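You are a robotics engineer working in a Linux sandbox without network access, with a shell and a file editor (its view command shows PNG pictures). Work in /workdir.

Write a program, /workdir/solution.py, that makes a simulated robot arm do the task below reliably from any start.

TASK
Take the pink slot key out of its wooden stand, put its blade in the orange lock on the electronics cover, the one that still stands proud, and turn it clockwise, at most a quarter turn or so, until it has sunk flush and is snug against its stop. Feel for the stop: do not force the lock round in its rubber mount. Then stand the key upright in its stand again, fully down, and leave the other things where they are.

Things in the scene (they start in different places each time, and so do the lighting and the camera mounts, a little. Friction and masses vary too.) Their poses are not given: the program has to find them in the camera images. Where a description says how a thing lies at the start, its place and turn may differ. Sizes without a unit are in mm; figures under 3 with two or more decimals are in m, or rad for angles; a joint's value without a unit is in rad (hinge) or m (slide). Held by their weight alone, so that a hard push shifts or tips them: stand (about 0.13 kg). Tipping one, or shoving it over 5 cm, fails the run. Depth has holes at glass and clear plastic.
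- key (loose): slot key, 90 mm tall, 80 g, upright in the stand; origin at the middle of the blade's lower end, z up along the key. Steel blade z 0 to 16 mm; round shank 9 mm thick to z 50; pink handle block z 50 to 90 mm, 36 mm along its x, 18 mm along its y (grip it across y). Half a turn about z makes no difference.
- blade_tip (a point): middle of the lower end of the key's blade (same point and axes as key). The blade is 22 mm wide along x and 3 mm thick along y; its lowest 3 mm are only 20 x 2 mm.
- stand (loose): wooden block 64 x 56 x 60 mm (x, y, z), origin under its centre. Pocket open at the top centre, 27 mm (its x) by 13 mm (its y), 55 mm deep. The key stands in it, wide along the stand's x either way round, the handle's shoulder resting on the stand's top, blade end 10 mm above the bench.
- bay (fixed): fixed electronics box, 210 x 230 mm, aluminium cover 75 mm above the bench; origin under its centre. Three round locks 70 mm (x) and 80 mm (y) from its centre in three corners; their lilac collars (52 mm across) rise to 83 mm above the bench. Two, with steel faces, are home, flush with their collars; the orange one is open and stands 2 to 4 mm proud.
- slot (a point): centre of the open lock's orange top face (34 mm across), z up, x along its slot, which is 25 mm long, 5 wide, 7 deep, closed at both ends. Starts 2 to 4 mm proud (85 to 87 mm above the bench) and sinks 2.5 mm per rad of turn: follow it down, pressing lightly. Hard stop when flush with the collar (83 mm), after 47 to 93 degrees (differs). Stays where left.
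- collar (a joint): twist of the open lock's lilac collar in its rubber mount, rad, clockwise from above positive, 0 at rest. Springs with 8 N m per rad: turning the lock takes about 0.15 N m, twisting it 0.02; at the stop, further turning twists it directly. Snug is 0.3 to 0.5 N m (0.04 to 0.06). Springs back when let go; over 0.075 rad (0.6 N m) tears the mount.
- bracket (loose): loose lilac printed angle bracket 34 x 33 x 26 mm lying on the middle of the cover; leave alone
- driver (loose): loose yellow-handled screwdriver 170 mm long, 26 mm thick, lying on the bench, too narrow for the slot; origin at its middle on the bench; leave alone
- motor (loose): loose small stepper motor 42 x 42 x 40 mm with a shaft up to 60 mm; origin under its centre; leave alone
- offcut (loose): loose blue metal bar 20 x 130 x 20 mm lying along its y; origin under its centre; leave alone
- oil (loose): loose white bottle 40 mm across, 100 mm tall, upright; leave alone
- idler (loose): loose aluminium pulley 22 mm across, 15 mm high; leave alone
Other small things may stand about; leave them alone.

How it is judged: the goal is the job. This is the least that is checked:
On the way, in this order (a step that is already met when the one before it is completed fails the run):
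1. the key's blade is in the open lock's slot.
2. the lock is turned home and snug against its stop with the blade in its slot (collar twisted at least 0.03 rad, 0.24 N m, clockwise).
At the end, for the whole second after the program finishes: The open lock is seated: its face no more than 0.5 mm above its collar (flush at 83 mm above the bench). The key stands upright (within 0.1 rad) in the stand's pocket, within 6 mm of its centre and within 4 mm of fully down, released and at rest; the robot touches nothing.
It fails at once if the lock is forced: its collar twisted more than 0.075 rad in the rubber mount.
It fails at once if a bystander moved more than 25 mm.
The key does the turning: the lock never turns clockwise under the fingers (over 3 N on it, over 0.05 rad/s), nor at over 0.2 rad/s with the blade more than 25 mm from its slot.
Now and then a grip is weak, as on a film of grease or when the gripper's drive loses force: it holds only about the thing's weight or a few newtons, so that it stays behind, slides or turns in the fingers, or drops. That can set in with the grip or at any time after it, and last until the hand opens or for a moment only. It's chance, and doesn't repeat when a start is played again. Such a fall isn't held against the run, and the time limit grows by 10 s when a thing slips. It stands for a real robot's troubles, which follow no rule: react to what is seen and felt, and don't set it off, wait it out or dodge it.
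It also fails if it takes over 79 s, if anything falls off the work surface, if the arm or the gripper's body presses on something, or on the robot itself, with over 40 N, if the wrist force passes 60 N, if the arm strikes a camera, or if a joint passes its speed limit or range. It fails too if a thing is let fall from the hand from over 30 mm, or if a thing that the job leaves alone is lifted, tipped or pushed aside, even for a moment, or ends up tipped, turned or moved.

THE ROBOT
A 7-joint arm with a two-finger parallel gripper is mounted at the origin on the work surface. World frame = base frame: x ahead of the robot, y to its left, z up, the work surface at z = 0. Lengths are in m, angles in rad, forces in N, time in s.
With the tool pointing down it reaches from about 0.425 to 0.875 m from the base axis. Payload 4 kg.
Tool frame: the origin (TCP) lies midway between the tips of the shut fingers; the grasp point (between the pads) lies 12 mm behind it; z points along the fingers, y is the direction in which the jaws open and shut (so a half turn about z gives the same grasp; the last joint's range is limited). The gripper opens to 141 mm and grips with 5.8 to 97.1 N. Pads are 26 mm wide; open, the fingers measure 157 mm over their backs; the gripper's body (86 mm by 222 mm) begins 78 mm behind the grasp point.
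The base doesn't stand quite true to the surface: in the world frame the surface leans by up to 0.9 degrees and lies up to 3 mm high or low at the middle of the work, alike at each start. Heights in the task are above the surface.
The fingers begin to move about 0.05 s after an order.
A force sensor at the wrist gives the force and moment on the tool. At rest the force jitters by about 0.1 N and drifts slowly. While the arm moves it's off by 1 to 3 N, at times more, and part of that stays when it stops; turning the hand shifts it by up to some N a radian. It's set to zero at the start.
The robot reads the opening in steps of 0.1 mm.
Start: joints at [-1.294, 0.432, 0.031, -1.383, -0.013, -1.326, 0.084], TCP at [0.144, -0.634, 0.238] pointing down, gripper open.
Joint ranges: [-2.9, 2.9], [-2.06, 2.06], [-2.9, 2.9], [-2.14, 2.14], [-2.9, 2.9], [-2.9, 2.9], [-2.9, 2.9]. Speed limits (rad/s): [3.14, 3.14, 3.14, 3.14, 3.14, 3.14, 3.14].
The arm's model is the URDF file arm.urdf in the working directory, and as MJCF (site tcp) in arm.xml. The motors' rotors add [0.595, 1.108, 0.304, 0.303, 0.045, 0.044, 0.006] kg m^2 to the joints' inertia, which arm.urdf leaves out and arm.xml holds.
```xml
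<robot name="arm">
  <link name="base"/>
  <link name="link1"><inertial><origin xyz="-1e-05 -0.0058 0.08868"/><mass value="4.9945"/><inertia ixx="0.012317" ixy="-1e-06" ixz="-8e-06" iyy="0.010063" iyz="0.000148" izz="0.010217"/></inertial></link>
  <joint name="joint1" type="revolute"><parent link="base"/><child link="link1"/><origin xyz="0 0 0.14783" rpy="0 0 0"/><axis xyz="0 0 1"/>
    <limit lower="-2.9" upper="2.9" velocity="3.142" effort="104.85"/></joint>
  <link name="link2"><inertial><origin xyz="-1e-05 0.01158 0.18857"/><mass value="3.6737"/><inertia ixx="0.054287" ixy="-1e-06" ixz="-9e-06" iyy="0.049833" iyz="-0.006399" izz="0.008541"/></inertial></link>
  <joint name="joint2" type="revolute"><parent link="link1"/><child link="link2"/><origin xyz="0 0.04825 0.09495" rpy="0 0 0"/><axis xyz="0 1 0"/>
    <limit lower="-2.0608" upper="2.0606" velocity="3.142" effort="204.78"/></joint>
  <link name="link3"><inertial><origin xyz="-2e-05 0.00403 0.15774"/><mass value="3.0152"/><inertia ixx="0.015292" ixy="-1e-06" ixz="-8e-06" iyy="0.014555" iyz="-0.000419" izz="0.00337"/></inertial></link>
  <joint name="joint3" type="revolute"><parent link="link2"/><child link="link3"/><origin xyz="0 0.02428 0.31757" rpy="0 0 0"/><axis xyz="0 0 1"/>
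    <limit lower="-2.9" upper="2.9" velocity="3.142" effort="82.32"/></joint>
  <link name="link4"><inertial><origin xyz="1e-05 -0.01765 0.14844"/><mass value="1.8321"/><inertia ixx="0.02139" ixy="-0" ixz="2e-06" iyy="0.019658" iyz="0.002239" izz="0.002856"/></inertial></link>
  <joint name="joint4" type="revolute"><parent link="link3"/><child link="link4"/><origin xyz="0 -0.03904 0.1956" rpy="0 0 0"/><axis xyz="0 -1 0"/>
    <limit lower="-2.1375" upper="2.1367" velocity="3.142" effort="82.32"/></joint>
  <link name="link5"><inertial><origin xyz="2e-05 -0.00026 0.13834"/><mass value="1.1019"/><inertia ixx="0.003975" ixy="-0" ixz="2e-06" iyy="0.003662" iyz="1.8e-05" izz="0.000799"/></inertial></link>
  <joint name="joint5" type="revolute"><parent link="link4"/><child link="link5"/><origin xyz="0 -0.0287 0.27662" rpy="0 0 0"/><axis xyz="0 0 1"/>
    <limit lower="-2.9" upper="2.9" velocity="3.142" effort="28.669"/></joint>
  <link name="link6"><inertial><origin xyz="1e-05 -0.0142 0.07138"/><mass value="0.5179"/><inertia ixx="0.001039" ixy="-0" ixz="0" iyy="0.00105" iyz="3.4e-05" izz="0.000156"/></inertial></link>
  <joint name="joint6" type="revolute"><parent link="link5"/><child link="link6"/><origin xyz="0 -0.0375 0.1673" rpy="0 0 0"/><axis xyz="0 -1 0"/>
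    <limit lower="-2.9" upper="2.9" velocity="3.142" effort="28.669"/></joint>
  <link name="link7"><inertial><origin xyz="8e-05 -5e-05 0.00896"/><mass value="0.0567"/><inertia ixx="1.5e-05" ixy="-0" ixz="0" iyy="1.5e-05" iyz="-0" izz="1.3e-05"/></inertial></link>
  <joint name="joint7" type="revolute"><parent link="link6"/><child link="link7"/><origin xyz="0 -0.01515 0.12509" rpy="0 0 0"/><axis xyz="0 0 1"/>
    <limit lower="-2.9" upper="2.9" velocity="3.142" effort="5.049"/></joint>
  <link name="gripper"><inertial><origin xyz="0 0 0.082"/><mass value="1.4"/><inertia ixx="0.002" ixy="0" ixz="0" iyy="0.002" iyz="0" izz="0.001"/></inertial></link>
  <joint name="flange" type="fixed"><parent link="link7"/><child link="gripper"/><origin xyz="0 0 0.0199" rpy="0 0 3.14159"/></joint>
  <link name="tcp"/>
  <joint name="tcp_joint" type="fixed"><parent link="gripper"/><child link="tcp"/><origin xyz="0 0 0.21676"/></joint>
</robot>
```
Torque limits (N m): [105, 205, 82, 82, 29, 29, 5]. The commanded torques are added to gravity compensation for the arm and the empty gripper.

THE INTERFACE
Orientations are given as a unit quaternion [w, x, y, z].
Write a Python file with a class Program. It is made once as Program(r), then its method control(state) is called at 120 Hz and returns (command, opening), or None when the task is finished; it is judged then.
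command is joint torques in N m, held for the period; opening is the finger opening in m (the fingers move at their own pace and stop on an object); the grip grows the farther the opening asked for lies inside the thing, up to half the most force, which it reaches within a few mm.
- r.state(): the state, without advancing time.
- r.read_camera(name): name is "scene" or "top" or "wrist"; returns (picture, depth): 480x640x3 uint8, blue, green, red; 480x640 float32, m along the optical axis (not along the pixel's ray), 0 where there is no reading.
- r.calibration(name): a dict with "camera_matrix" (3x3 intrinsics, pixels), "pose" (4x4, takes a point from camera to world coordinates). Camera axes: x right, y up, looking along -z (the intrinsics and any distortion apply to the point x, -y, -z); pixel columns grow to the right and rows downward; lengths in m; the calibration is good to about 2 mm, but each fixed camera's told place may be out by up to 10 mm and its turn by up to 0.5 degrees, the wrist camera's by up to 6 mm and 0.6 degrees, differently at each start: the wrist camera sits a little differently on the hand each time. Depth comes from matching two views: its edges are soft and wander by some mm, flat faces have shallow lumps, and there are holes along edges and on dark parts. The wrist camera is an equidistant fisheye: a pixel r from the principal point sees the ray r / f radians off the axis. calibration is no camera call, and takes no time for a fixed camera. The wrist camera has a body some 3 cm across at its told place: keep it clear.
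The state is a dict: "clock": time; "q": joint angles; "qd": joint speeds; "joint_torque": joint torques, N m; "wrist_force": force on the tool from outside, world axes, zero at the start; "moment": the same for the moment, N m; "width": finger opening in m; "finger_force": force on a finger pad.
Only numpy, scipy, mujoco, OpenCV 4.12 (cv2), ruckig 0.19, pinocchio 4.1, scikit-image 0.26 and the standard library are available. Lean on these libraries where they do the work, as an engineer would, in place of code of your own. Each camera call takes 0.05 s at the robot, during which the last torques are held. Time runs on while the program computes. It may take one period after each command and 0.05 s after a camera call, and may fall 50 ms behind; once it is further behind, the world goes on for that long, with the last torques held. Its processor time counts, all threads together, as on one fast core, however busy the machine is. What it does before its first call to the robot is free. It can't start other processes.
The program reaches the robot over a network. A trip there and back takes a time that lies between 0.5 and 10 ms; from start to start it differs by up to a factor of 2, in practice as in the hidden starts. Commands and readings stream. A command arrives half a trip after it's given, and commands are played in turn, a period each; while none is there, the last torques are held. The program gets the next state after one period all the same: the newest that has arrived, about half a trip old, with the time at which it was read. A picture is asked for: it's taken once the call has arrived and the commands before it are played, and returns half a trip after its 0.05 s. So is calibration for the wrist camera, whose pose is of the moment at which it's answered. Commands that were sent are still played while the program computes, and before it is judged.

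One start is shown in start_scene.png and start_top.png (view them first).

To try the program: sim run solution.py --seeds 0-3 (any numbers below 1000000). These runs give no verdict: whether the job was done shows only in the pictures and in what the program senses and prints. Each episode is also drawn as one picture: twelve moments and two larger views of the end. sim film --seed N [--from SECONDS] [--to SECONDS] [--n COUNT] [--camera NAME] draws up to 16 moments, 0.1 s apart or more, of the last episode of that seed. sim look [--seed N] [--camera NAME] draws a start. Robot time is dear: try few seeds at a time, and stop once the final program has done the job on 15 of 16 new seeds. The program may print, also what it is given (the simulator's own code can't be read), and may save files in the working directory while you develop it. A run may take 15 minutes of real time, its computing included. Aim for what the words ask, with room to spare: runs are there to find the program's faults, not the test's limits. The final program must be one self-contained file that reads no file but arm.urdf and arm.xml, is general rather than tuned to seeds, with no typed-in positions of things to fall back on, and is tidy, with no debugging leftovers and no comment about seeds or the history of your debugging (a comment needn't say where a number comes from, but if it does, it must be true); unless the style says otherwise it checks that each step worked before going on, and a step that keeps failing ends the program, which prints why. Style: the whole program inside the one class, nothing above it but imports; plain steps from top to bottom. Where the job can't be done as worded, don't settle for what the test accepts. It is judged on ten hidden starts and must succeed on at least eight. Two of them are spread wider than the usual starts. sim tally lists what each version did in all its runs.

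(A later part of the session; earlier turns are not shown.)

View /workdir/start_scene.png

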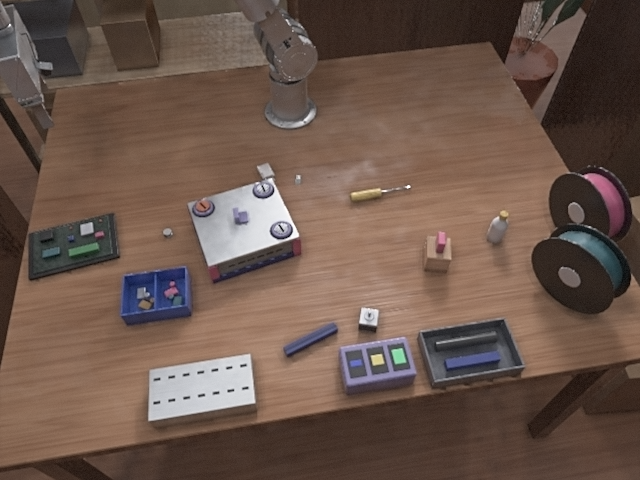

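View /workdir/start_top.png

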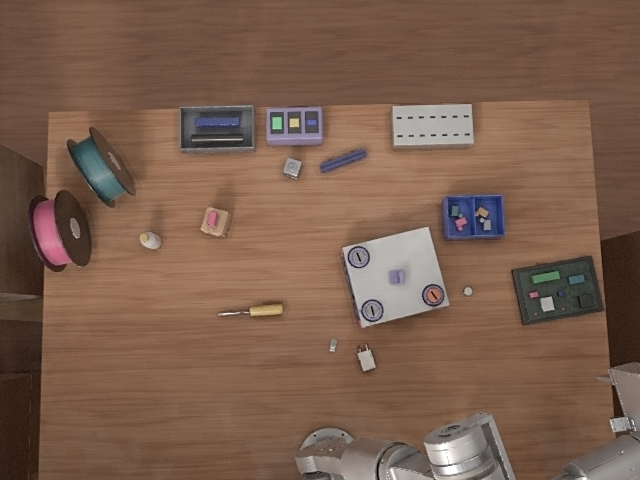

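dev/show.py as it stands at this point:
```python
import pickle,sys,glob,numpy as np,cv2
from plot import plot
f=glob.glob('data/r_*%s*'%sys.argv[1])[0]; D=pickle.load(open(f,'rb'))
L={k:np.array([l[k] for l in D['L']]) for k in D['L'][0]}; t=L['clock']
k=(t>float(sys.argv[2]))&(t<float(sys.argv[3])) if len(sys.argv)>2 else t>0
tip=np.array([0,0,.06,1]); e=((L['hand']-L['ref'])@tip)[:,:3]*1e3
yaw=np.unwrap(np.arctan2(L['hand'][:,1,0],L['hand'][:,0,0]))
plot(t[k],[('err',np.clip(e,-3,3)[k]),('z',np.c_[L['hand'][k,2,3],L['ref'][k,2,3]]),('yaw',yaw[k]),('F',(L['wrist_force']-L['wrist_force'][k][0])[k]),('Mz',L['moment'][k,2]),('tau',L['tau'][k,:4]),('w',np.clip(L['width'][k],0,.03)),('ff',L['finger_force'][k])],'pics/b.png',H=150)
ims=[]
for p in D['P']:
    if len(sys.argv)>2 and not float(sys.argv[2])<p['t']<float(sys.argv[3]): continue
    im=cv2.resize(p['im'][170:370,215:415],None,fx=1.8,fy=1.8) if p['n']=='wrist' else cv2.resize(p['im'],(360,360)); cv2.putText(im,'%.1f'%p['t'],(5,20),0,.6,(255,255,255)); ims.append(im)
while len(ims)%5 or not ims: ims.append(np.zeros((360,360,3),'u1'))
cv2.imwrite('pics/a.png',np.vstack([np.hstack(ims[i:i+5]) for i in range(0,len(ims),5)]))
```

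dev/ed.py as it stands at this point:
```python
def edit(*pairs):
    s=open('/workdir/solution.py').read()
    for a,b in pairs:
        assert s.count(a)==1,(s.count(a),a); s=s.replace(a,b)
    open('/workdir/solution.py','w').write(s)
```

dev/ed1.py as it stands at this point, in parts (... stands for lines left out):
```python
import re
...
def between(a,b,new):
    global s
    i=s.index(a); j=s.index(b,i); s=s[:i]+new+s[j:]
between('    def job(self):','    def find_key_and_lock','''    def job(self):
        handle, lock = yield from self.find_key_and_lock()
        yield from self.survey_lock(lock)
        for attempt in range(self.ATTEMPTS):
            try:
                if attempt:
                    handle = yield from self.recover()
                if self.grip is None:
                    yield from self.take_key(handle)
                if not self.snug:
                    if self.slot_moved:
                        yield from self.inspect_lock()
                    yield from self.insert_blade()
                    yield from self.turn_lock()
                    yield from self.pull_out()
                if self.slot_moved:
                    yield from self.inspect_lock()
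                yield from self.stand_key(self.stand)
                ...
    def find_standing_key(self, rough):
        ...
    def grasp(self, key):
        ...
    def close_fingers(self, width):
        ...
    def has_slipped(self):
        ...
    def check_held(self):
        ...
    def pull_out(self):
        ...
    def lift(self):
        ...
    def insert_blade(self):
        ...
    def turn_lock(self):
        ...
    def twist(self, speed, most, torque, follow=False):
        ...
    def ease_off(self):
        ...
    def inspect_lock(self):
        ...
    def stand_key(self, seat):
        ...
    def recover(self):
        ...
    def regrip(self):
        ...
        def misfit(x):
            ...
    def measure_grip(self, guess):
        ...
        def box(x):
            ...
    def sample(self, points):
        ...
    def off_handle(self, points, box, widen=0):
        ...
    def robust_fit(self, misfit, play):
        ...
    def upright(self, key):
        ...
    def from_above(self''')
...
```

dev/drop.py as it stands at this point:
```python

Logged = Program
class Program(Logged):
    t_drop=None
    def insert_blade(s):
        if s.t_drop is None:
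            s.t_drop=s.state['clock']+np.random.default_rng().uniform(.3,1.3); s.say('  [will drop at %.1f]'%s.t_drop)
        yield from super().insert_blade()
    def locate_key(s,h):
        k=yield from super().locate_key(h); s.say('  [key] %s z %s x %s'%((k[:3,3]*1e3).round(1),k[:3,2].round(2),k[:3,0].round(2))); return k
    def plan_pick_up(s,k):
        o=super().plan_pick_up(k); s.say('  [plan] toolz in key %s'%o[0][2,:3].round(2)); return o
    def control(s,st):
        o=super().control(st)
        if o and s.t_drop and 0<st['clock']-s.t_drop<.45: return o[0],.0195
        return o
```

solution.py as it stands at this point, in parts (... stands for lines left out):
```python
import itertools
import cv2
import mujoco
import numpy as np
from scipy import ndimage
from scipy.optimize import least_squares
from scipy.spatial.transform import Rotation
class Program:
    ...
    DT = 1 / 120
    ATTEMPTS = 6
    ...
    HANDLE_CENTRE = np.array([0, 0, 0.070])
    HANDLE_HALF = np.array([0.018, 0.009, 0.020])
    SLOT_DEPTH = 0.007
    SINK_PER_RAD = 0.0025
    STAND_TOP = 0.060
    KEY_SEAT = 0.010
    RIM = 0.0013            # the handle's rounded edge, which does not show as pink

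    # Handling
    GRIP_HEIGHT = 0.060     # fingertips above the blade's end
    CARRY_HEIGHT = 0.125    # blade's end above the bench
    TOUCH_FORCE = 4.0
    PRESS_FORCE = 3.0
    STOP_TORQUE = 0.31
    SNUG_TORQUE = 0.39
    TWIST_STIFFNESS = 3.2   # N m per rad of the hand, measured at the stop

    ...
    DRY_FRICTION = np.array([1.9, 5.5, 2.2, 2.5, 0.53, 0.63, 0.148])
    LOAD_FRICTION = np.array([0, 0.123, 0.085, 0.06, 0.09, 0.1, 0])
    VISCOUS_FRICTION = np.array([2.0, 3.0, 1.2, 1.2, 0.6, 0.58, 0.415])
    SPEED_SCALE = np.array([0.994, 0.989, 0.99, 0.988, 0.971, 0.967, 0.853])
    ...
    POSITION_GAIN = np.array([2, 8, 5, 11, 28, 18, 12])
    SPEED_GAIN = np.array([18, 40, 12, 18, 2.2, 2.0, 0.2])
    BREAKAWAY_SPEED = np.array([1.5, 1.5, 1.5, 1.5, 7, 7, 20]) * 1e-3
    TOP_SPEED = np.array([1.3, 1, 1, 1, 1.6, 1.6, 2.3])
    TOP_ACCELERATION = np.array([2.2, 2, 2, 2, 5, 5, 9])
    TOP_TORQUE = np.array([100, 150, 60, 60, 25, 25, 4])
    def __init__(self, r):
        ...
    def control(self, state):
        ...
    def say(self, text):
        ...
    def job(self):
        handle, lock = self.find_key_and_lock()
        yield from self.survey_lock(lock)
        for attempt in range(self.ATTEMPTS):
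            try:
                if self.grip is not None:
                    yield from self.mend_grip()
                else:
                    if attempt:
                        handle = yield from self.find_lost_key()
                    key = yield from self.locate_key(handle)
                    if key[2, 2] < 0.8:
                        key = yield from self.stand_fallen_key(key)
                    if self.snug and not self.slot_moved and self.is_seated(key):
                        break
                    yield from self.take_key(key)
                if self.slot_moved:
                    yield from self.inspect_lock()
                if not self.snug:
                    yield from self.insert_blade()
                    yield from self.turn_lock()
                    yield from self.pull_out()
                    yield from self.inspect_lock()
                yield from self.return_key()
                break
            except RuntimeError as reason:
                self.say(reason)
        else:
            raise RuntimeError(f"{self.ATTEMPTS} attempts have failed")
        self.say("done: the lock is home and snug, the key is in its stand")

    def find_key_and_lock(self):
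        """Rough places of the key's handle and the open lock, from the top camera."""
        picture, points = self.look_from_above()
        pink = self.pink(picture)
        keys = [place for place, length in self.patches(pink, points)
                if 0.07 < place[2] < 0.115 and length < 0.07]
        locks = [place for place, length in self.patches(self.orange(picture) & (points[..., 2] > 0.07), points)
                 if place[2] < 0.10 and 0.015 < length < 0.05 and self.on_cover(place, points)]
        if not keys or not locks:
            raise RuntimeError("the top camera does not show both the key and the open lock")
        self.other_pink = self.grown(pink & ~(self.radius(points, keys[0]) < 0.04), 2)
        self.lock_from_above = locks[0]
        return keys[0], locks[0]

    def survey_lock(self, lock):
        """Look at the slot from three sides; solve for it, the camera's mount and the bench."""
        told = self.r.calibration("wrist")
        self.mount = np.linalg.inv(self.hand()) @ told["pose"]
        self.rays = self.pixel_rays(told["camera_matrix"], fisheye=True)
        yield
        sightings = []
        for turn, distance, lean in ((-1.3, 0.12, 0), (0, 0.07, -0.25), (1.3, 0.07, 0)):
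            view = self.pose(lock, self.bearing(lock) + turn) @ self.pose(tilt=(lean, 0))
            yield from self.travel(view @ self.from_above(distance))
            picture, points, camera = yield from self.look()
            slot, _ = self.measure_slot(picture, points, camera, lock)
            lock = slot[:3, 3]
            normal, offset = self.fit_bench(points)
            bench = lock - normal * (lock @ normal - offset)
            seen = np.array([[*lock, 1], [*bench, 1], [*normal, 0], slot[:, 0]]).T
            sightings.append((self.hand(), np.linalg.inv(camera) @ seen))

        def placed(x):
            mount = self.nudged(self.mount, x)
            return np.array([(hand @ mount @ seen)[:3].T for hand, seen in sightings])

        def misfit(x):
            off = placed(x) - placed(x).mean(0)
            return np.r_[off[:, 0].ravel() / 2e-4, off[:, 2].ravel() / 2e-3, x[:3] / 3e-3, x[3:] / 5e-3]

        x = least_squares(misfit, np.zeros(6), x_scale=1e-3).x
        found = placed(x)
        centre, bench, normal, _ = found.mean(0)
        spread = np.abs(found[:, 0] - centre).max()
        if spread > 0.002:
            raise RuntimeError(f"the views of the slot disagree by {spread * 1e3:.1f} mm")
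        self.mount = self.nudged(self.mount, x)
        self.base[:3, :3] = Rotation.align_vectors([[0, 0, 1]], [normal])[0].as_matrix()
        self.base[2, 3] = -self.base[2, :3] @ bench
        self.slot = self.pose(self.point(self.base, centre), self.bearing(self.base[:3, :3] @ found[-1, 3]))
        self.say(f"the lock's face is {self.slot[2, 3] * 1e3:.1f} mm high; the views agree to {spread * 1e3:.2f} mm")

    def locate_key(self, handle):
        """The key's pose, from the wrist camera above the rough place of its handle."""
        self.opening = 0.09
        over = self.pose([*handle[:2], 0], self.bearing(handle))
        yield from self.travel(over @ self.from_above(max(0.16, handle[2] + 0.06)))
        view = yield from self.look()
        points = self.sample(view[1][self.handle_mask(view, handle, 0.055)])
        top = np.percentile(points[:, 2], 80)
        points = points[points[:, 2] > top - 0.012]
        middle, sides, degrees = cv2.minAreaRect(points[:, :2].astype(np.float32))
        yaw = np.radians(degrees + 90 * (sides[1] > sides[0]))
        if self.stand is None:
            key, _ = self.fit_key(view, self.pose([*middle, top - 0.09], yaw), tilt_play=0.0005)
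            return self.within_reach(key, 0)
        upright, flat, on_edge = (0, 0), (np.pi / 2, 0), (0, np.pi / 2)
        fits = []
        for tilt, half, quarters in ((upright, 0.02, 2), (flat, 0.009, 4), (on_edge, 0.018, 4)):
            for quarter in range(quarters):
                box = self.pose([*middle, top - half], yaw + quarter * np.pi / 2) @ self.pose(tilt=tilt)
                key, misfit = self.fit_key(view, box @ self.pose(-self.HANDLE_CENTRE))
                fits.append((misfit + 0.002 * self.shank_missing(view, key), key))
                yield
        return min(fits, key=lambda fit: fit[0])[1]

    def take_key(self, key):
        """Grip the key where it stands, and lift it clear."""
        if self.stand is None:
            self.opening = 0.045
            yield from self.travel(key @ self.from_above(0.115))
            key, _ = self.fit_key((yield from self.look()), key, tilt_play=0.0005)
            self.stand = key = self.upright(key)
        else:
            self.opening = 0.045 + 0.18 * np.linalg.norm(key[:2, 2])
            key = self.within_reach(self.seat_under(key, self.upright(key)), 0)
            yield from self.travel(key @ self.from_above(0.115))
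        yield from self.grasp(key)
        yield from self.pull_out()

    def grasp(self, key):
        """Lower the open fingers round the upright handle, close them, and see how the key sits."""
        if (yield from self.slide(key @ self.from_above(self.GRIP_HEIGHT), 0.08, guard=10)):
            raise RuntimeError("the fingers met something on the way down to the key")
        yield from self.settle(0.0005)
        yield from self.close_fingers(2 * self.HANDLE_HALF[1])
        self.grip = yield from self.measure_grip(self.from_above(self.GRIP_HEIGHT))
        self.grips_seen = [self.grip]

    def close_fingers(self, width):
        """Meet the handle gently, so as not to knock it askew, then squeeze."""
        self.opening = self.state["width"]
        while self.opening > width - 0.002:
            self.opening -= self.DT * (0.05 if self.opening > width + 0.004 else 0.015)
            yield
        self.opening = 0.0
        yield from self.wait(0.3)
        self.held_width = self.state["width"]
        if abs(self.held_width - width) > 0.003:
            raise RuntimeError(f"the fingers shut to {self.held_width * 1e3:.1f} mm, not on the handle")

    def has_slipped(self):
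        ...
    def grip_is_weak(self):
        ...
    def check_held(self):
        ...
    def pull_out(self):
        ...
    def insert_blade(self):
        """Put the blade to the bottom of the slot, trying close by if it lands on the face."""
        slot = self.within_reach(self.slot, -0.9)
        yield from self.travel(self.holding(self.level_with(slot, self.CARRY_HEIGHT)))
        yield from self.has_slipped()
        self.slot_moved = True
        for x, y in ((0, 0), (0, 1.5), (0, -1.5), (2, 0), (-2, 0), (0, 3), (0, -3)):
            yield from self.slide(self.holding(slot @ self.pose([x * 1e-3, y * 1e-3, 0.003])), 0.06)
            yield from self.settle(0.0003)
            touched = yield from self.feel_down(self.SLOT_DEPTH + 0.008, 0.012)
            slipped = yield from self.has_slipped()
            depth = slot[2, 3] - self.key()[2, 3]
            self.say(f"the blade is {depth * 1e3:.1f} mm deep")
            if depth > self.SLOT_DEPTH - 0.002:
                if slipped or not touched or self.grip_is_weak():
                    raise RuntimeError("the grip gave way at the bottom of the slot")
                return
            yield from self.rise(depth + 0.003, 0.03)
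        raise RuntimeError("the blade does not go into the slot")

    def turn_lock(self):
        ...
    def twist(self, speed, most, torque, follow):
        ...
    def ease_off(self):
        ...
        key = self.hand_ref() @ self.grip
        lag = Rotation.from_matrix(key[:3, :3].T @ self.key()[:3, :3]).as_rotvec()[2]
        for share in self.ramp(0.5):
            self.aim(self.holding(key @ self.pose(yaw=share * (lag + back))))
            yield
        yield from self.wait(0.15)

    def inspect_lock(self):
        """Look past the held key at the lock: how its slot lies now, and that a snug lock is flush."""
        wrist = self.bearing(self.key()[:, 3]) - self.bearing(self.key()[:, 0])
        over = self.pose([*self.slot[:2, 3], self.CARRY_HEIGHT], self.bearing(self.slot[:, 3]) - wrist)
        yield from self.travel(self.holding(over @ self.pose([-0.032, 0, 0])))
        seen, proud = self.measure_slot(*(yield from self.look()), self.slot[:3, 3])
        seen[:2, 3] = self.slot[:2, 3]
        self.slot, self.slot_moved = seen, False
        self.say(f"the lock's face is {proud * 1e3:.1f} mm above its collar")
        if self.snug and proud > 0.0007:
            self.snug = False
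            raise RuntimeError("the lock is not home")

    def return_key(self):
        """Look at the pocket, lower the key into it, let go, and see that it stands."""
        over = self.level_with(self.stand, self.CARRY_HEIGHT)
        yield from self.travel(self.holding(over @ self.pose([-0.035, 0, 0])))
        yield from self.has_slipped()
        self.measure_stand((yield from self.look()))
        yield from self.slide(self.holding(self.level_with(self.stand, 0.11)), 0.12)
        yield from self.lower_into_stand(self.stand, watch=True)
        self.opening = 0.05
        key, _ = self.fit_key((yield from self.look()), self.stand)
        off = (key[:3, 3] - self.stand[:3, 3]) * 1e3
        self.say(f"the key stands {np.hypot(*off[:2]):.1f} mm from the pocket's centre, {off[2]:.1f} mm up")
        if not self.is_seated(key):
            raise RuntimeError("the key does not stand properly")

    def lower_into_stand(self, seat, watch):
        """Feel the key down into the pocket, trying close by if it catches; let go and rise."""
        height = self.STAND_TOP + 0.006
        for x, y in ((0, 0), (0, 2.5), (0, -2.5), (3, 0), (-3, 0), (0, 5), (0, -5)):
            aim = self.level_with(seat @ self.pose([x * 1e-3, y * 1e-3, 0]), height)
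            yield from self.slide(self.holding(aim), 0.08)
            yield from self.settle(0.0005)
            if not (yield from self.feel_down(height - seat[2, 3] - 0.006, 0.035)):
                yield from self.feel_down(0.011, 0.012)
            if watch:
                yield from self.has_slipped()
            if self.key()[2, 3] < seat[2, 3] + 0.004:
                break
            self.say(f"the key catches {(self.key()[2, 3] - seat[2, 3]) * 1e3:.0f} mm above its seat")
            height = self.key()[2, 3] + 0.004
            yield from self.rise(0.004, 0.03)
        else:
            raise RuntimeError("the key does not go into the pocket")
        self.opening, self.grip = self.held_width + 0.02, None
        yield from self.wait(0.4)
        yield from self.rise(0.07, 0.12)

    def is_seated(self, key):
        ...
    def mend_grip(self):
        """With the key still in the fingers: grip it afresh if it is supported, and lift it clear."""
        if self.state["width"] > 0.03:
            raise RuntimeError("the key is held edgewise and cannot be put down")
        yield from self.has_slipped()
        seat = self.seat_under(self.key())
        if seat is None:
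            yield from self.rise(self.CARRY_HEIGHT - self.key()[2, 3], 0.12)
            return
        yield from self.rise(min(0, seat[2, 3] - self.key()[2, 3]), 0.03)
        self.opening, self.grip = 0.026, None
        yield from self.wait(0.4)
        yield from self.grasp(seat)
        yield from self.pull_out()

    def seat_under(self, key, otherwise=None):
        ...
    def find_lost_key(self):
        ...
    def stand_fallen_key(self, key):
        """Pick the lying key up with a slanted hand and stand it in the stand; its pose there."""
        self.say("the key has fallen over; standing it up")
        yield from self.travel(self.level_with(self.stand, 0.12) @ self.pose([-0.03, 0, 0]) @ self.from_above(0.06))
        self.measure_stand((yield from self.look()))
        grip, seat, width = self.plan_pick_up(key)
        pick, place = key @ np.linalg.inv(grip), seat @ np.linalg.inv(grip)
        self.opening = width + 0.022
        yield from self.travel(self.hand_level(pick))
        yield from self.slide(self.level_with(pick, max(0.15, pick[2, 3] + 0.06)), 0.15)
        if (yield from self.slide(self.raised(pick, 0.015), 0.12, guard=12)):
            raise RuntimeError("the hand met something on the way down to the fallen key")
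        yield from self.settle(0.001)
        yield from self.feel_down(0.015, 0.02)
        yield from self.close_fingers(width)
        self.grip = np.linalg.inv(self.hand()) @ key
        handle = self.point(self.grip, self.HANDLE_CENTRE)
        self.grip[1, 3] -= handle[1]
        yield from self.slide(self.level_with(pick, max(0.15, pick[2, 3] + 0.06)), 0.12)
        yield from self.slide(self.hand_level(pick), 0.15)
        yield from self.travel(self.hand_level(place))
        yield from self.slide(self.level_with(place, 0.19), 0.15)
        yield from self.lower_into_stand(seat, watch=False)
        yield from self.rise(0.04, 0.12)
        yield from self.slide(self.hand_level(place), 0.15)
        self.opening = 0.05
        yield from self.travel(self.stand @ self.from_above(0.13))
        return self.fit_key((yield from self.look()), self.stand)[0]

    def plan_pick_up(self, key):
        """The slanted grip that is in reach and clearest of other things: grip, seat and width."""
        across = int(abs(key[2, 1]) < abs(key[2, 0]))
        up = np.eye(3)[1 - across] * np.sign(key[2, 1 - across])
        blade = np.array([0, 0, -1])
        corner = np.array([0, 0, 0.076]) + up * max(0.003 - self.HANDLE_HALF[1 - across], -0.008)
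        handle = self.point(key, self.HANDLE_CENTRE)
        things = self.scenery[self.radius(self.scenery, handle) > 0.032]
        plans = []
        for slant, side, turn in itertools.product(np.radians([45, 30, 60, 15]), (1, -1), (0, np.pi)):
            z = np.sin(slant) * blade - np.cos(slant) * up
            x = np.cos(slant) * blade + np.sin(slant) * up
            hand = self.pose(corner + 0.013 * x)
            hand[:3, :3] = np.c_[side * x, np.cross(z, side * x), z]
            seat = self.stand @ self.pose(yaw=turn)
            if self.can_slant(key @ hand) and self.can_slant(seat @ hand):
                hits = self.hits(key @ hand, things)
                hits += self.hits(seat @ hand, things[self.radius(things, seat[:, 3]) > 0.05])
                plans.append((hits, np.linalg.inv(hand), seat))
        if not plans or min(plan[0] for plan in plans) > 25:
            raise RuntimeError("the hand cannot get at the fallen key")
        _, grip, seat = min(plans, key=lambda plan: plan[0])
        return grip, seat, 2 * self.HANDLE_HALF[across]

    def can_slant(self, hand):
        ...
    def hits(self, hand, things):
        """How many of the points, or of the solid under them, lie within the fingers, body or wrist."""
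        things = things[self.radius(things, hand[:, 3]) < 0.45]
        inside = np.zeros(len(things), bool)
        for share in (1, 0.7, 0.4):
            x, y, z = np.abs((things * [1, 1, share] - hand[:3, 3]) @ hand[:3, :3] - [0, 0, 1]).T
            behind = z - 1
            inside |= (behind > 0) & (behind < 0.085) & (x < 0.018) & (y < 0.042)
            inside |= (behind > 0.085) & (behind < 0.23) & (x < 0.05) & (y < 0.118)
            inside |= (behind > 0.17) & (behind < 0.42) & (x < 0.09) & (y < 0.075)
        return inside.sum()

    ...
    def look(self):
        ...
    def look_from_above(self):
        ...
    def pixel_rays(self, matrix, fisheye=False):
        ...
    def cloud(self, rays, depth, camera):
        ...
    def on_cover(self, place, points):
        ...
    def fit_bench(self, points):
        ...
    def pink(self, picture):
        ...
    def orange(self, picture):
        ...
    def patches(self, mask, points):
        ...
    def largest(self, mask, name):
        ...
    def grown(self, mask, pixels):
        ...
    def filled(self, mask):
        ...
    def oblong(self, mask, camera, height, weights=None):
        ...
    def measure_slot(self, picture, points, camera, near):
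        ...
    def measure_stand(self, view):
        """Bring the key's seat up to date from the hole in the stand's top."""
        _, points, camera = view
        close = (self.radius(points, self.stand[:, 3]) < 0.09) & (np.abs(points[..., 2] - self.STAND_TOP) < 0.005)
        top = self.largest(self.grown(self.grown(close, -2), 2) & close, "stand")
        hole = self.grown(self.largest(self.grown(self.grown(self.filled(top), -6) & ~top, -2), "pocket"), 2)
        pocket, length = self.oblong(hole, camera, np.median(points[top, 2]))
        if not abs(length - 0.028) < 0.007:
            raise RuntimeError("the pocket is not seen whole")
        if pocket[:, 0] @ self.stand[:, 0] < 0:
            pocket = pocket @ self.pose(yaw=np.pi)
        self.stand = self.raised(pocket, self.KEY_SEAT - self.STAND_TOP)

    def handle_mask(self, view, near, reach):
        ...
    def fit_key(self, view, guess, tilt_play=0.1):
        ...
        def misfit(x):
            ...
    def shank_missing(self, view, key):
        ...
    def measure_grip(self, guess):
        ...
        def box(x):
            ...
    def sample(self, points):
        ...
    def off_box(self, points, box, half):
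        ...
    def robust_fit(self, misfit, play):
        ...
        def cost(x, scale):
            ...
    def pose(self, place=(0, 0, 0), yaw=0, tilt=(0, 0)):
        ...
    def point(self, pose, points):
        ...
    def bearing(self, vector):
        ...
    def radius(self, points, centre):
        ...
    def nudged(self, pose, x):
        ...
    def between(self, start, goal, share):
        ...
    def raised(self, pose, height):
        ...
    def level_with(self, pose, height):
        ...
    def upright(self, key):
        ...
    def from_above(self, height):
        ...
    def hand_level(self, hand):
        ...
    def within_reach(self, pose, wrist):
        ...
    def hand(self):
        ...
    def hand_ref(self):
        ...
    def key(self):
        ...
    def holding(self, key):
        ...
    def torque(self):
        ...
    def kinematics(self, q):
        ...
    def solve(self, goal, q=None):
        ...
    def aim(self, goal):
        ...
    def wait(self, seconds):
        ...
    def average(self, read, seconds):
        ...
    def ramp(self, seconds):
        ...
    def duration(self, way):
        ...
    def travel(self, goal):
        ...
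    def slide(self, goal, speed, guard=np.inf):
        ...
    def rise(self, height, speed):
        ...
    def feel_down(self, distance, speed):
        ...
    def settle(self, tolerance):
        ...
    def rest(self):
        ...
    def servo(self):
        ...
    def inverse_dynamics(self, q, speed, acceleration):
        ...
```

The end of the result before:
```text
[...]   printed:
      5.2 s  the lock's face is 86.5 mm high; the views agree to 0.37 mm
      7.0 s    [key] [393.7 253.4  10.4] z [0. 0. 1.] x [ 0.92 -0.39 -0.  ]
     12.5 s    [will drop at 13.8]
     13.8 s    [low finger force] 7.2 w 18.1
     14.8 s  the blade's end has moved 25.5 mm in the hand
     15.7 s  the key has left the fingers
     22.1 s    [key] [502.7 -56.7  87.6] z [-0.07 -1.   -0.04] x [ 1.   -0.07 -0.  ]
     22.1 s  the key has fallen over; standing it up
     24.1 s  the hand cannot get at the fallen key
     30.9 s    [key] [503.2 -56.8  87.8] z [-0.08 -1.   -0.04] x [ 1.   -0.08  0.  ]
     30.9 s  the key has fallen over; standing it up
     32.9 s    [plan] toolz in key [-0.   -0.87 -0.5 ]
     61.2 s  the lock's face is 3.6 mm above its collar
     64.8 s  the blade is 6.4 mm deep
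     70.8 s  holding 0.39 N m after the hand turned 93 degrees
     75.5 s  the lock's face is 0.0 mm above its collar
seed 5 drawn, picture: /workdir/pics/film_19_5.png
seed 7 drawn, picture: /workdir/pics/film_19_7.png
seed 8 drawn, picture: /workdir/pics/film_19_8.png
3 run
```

```bash
cd /workdir; sim film --seed 5 --from 20 --to 52 --n 16; sim film --seed 8 --from 30 --to 60 --n 16; python dev/show.py 5316379563 13 53
```

View /workdir/pics/b.png

```text
picture: /workdir/pics/part_0_5.png
picture: /workdir/pics/part_1_8.png
```

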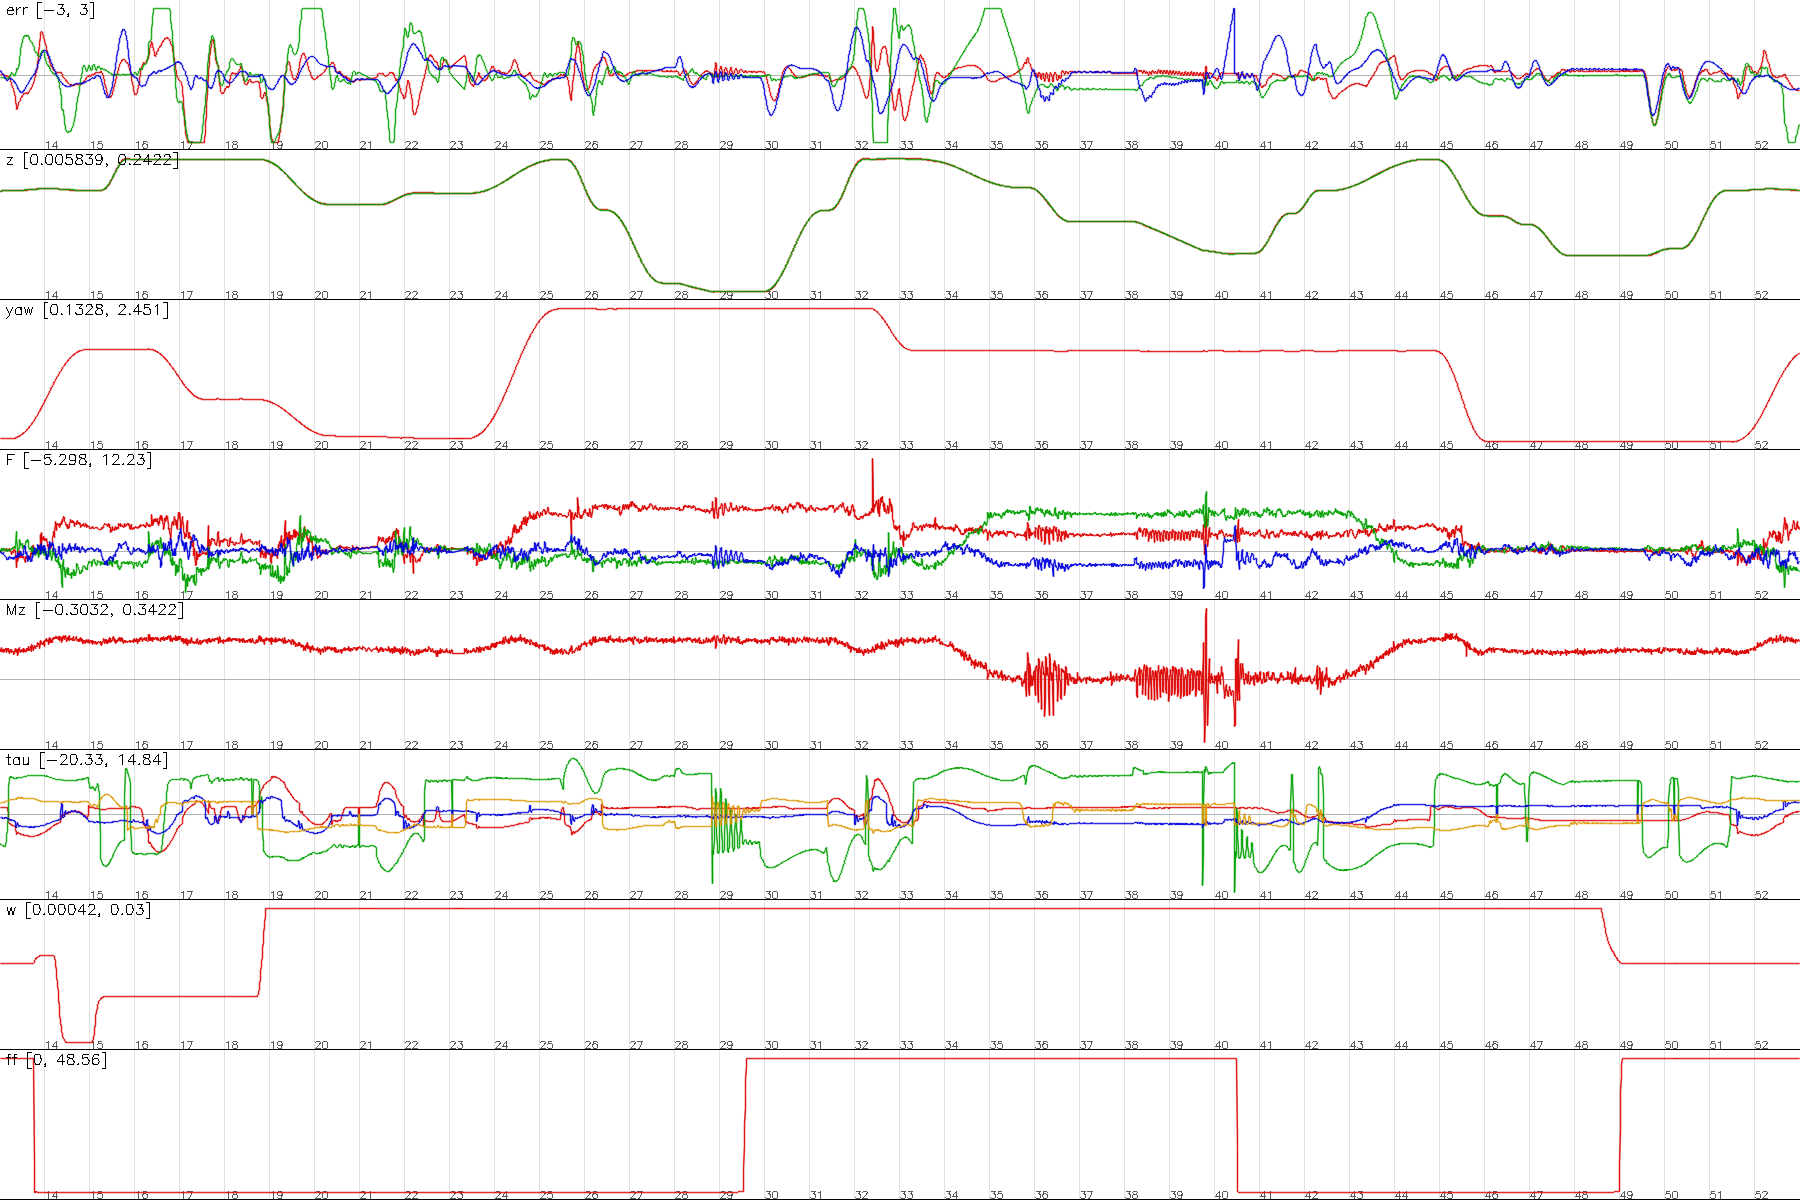

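View /workdir/pics/part_0_5.png

View /workdir/pics/part_1_8.png

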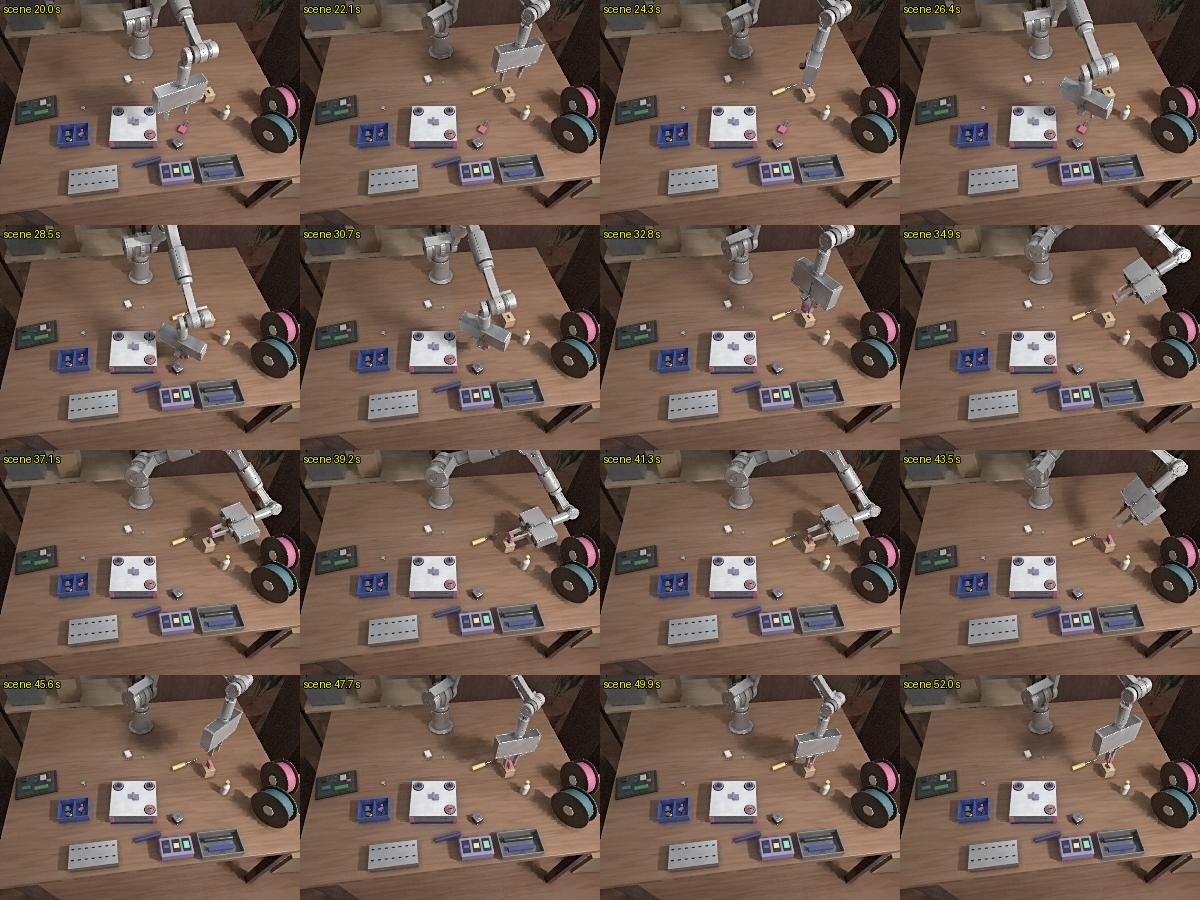

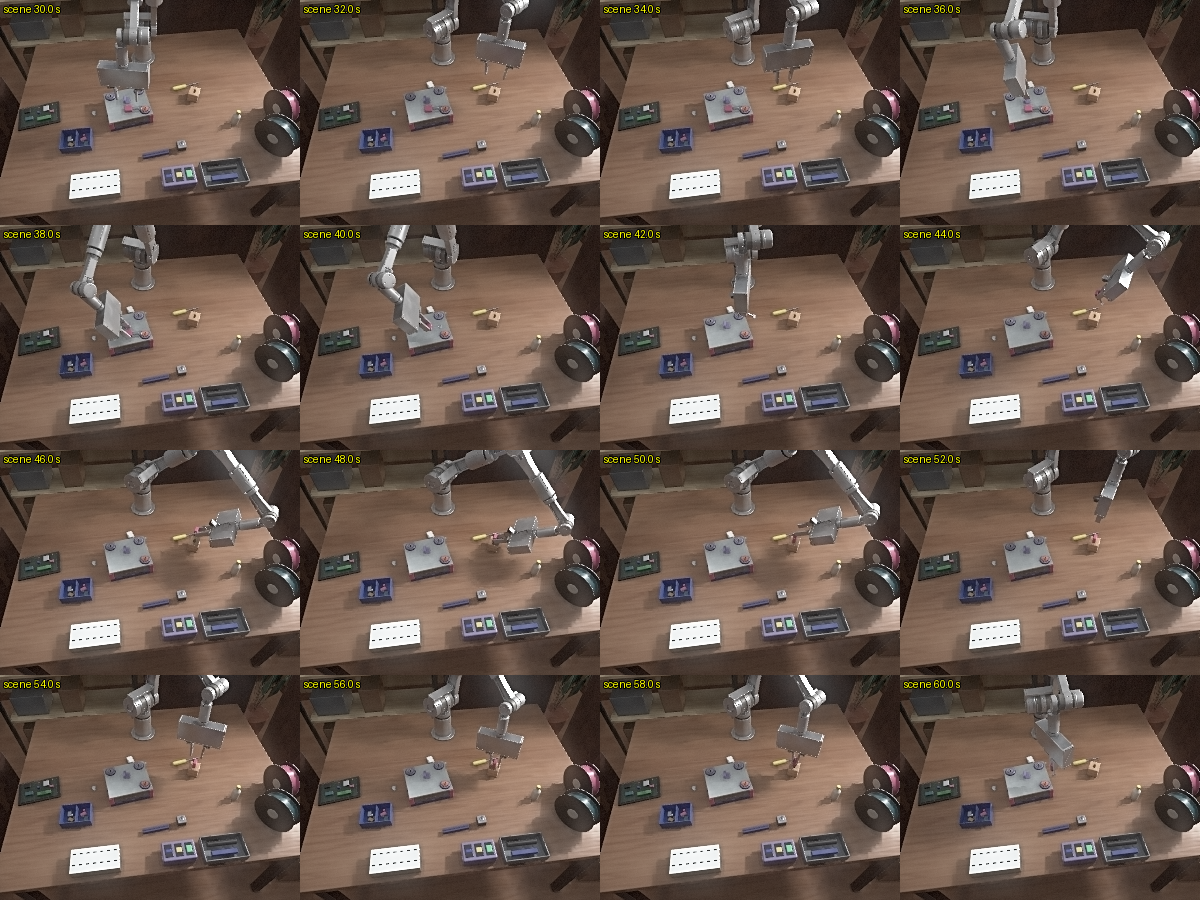

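```bash
cd /workdir; cat > dev/ed4.py <<'E'
from ed import edit
edit(('''            x, y, z = np.abs((things * [1, 1, share] - hand[:3, 3]) @ hand[:3, :3] - [0, 0, 1]).T
            behind = z - 1
            inside |= (behind > 0) & (behind < 0.085) & (x < 0.018) & (y < 0.042)
''','''            local = self.point(np.linalg.inv(hand), things * [1, 1, share])
            x, y, behind = np.abs(local[:, 0]), np.abs(local[:, 1]), -local[:, 2]
            inside |= (behind > 0.012) & (behind < 0.085) & (x < 0.013) & (y < 0.04)
'''),
('''                    if self.snug and not self.slot_moved and self.is_seated(key):
                        break
''','''                    if self.snug and self.is_seated(key):
                        if self.slot_moved:
                            yield from self.inspect_lock(attempt)
                        break
'''),
('''                if self.slot_moved:
                    yield from self.inspect_lock()
''','''                if self.slot_moved:
                    yield from self.inspect_lock(attempt)
'''),
('''                    yield from self.pull_out()
                    yield from self.inspect_lock()
''','''                    yield from self.pull_out()
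                    yield from self.inspect_lock(attempt)
'''),
('''    def inspect_lock(self):
        """Look past the held key at the lock: how its slot lies now, and that a snug lock is flush."""
        wrist = self.bearing(self.key()[:, 3]) - self.bearing(self.key()[:, 0])
        over = self.pose([*self.slot[:2, 3], self.CARRY_HEIGHT], self.bearing(self.slot[:, 3]) - wrist)
        yield from self.travel(self.holding(over @ self.pose([-0.032, 0, 0])))
''','''    def inspect_lock(self, attempt):
        """See how the slot lies now and that a snug lock is flush, from a new side at each attempt."""
        wrist = self.q_ref[6] - np.copysign(0.5 * (attempt > 0), self.q_ref[6])
        over = self.pose([*self.slot[:2, 3], self.CARRY_HEIGHT], self.bearing(self.slot[:, 3]) - wrist)
        over = over @ self.pose([-0.032, 0, 0])
        yield from self.travel(over @ self.from_above(self.GRIP_HEIGHT) if self.grip is None else self.holding(over))
'''),
('''                if 0.07 < place[2] < 0.115 and length < 0.07]''','''                if 0.07 < place[2] < 0.115 and length < 0.07
                and np.percentile(points[self.radius(points, place) < 0.045, 2], 98) < 0.125]'''),
('''            view = self.pose(lock, self.bearing(lock) + turn) @ self.pose(tilt=(lean, 0))
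            yield from self.travel(view @ self.from_above(distance))
            picture, points, camera = yield from self.look()
            slot, _ = self.measure_slot(picture, points, camera, lock)
''','''            slot, points, camera = yield from self.view_slot(lock, turn, distance, lean)
'''),
('''    def locate_key(self''','''    def view_slot(self, lock, turn, distance, lean):
        """The slot as seen from one side, or from a little further round if that view is poor."""
        for further in (0, 0.4, -0.4):
            view = self.pose(lock, self.bearing(lock) + turn + further) @ self.pose(tilt=(lean, 0))
            yield from self.travel(view @ self.from_above(distance))
            picture, points, camera = yield from self.look()
            try:
                return self.measure_slot(picture, points, camera, lock)[0], points, camera
            except RuntimeError as reason:
                self.say(reason)
        raise RuntimeError("the slot cannot be measured")

    def locate_key(self'''),
('''        """Meet the handle gently, so as not to knock it askew, then squeeze."""
        self.opening = self.state["width"]
        while self.opening > width - 0.002:
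            self.opening -= self.DT * (0.05 if self.opening > width + 0.004 else 0.015)
            yield
        self.opening = 0.0
        yield from self.wait(0.3)
        self.held_width = self.state["width"]
        if abs(self.held_width - width) > 0.003:
            raise RuntimeError(f"the fingers shut to {self.held_width * 1e3:.1f} mm, not on the handle")
''','''        """Meet the handle gently, so as not to knock it askew, then squeeze; again if that feels weak."""
        for _ in range(3):
            self.opening = self.state["width"]
            while self.opening > width - 0.002:
                self.opening -= self.DT * (0.05 if self.opening > width + 0.004 else 0.015)
                yield
            self.opening = 0.0
            yield from self.wait(0.3)
            self.held_width = self.state["width"]
            if abs(self.held_width - width) > 0.003:
                raise RuntimeError(f"the fingers shut to {self.held_width * 1e3:.1f} mm, not on the handle")
            if not self.grip_is_weak():
                return
            self.say("the grip feels weak")
            self.opening = width + 0.008
            yield from self.wait(0.4)
        raise RuntimeError("the fingers do not grip firmly")
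'''),
('''                if slipped or not touched or self.grip_is_weak():
                    raise RuntimeError("the grip gave way at the bottom of the slot")''','''                shallow = self.grip[2, 3] > self.GRIP_HEIGHT + 0.006
                if slipped or shallow or not touched or self.grip_is_weak():
                    raise RuntimeError("the grip is not firm enough to turn the lock")'''),
('''        if self.state["width"] > 0.03:
            raise RuntimeError("the key is held edgewise and cannot be put down")''','''        if self.grip_slanted:
            raise RuntimeError("the key is still in the slanted hand")'''),
('''        self.grips_seen = [self.grip]
''','''        self.grips_seen, self.grip_slanted = [self.grip], False
'''),
('''        self.grip = np.linalg.inv(self.hand()) @ key
        handle = self.point(self.grip, self.HANDLE_CENTRE)
        self.grip[1, 3] -= handle[1]
''','''        self.grip, self.grip_slanted = np.linalg.inv(self.hand()) @ key, True
        self.grip[1, 3] -= self.point(self.grip, self.HANDLE_CENTRE)[1]
'''),
("def lower_into_stand(self, seat, watch):","def lower_into_stand(self, seat):"),("            if watch:","            if not self.grip_slanted:"),
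("(self.stand, watch=True)","(self.stand)"),("(seat, watch=False)","(seat)"),
('''        top = self.largest(self.grown(self.grown(close, -2), 2) & close, "stand")
        hole = self.grown(self.largest(self.grown(self.grown(self.filled(top), -6) & ~top, -2), "pocket"), 2)
        pocket, length = self.oblong(hole, camera, np.median(points[top, 2]))
        if not abs(length - 0.028) < 0.007:
            raise RuntimeError("the pocket is not seen whole")
''','''        try:
            top = self.largest(self.grown(self.grown(close, -2), 2) & close, "stand")
            hole = self.largest(self.grown(self.grown(self.filled(top), -6) & ~top, -2), "pocket")
            pocket, length = self.oblong(self.grown(hole, 2), camera, np.median(points[top, 2]))
            if not abs(length - 0.028) < 0.005:
                raise RuntimeError("the pocket is not seen whole")
        except RuntimeError as reason:
            self.say(f"{reason}; feeling for it where it was last")
            return
'''),
("CARRY_HEIGHT = 0.125 ","CARRY_HEIGHT = 0.130 "),
("self.level_with(self.stand, 0.11)","self.level_with(self.stand, 0.115)"),
("lambda plan: plan[0])\n","lambda plan: plan[0] // 4)\n"),
)
E
python dev/ed4.py
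cat > dev/faults.py <<'E'

Logged = Program
class Program(Logged):
    t0=None; done=False
    def arm(s,name):
        if s.t0 is None and name==MODE[0]: s.t0=s.state['clock']+MODE[1]; s.say('  [fault %s at %.1f]'%(MODE,s.t0))
    def turn_lock(s):
        s.arm('turn'); yield from super().turn_lock(); s.arm('pull')
    def return_key(s):
        s.arm('return'); yield from super().return_key()
    def lower_into_stand(s,*a):
        s.arm('lower'); yield from super().lower_into_stand(*a)
    def locate_key(s,h):
        k=yield from super().locate_key(h); s.say('  [key] %s z %s x %s'%((k[:3,3]*1e3).round(1),k[:3,2].round(2),k[:3,0].round(2))); return k
    def control(s,st):
        o=super().control(st)
        if o and s.t0 and not s.done and st['clock']>s.t0:
            if o[1]>.02 or st['clock']>s.t0+MODE[3]: s.done=True
            else: return o[0],MODE[2]
        return o
E
mv data/r_* data/old
i=0; for m in "('turn',1.5,.0179,9)" "('pull',.15,.0186,9)" "('pull',.85,.0195,.5)" "('return',.7,.0195,.5)"; do i=$((i+1)); (cat solution.py dev/tail.py dev/faults.py; echo "MODE=$m") > dev/f$i.py; sim run dev/f$i.py --seeds $((i+8)) | grep -v '\[grip\]'; done
```

```text
seed 9: ran (45.86 s, 0.17 s of it while the program computed)
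  peaks (forces smoothed over 0.04 s; joint_speed as a share of its limit): {'wrist_N': 6.67, 'joint_speed': 0.76}
  printed:
      5.0 s  the lock's face is 85.4 mm high; the views agree to 0.13 mm
      6.8 s    [key] [611.9 186.5   9.9] z [0. 0. 1.] x [ 0.93  0.37 -0.  ]
     16.8 s  the blade is 6.8 mm deep
     16.8 s    [fault ('turn', 1.5, 0.0179, 9) at 18.3]
     18.5 s    [low finger force] 30.8 w 17.9
     19.2 s  the grip gave way in the turn
     24.9 s  the lock's face is 1.2 mm above its collar
     28.3 s  the blade is 6.7 mm deep
     32.6 s  holding 0.38 N m after the hand turned 43 degrees
     36.0 s  the lock's face is -0.2 mm above its collar
     44.3 s  the key stands 0.7 mm from the pocket's centre, 0.1 mm up
     44.3 s  done: the lock is home and snug, the key is in its stand
     44.3 s  log 5496551146
seed 9 drawn, picture: /workdir/pics/film_20_9.png
1 run
seed 10: ran (40.77 s, 0.16 s of it while the program computed)
  peaks (forces smoothed over 0.04 s; joint_speed as a share of its limit): {'wrist_N': 5.54, 'joint_speed': 0.77}
  printed:
      5.4 s  the lock's face is 86.3 mm high; the views agree to 0.60 mm
      7.2 s    [key] [496.4 342.4   9.8] z [0. 0. 1.] x [ 1.  -0.1 -0. ]
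     17.0 s  the blade is 7.1 mm deep
     23.1 s  holding 0.39 N m after the hand turned 95 degrees
     23.7 s    [fault ('pull', 0.15, 0.0186, 9) at 23.9]
     23.9 s    [low finger force] 13.8 w 17.9
     24.7 s  the blade's end has moved 12.3 mm in the hand
     24.7 s  the grip is too weak to lift the key
     31.0 s  the lock's face is -0.0 mm above its collar
     39.3 s  the key stands 2.1 mm from the pocket's centre, 0.0 mm up
     39.3 s  done: the lock is home and snug, the key is in its stand
     39.3 s  log 5549021455
seed 10 drawn, picture: /workdir/pics/film_21_10.png
1 run
seed 11: ran (43.03 s, 0.53 s of it while the program computed)
  peaks (forces smoothed over 0.04 s; joint_speed as a share of its limit): {'wrist_N': 7.99, 'joint_speed': 0.74}
  printed:
      4.6 s  the lock's face is 86.0 mm high; the views agree to 0.10 mm
      6.9 s    [key] [489.  139.4  10.2] z [ 0. -0.  1.] x [ 1.    0.06 -0.  ]
     17.3 s  the blade is 6.9 mm deep
     23.0 s  holding 0.39 N m after the hand turned 84 degrees
     23.6 s    [fault ('pull', 0.85, 0.0195, 0.5) at 24.5]
     24.6 s    [low finger force] 7.2 w 18.1
     25.7 s  the key has left the fingers
     30.7 s    [key] [ 375.4 -528.7   14.2] z [ 0.11  0.99 -0.06] x [-0.99  0.11  0.01]
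     30.7 s  the key has fallen over; standing it up
     33.0 s  the hand cannot get at the fallen key
     36.9 s  the key is nowhere to be seen
     38.4 s  the key is nowhere to be seen
     40.0 s  the key is nowhere to be seen
     41.5 s  the key is nowhere to be seen
     41.5 s  giving up: 6 attempts have failed
     41.5 s  log 5595938147
seed 11 drawn, picture: /workdir/pics/film_22_11.png
1 run
seed 12: ran (64.41 s, 0.82 s of it while the program computed)
  peaks (forces smoothed over 0.04 s; joint_speed as a share of its limit): {'wrist_N': 7.51, 'joint_speed': 0.74}
  printed:
      5.8 s  the lock's face is 85.6 mm high; the views agree to 0.11 mm
      7.8 s    [key] [618.6 310.2   9.7] z [0. 0. 1.] x [ 0.92 -0.4  -0.  ]
     18.0 s  the blade is 6.9 mm deep
     23.6 s  holding 0.39 N m after the hand turned 80 degrees
     27.3 s  the lock's face is -0.0 mm above its collar
     27.3 s    [fault ('return', 0.7, 0.0195, 0.5) at 28.0]
     28.0 s    [low finger force] 7.2 w 18.1
     28.7 s  the key has left the fingers
     35.9 s    [key] [573.8 256.3  68.5] z [0.34 0.94 0.  ] x [-0.94  0.34 -0.01]
     35.9 s  the key has fallen over; standing it up
     48.7 s  the key catches 49 mm above its seat
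     50.0 s  the key catches 49 mm above its seat
     52.4 s  the key catches 46 mm above its seat
     54.1 s  the key catches 49 mm above its seat
     62.7 s  done: the lock is home and snug, the key is in its stand
     62.7 s  log 5649613442
seed 12 drawn, picture: /workdir/pics/film_23_12.png
1 run
```

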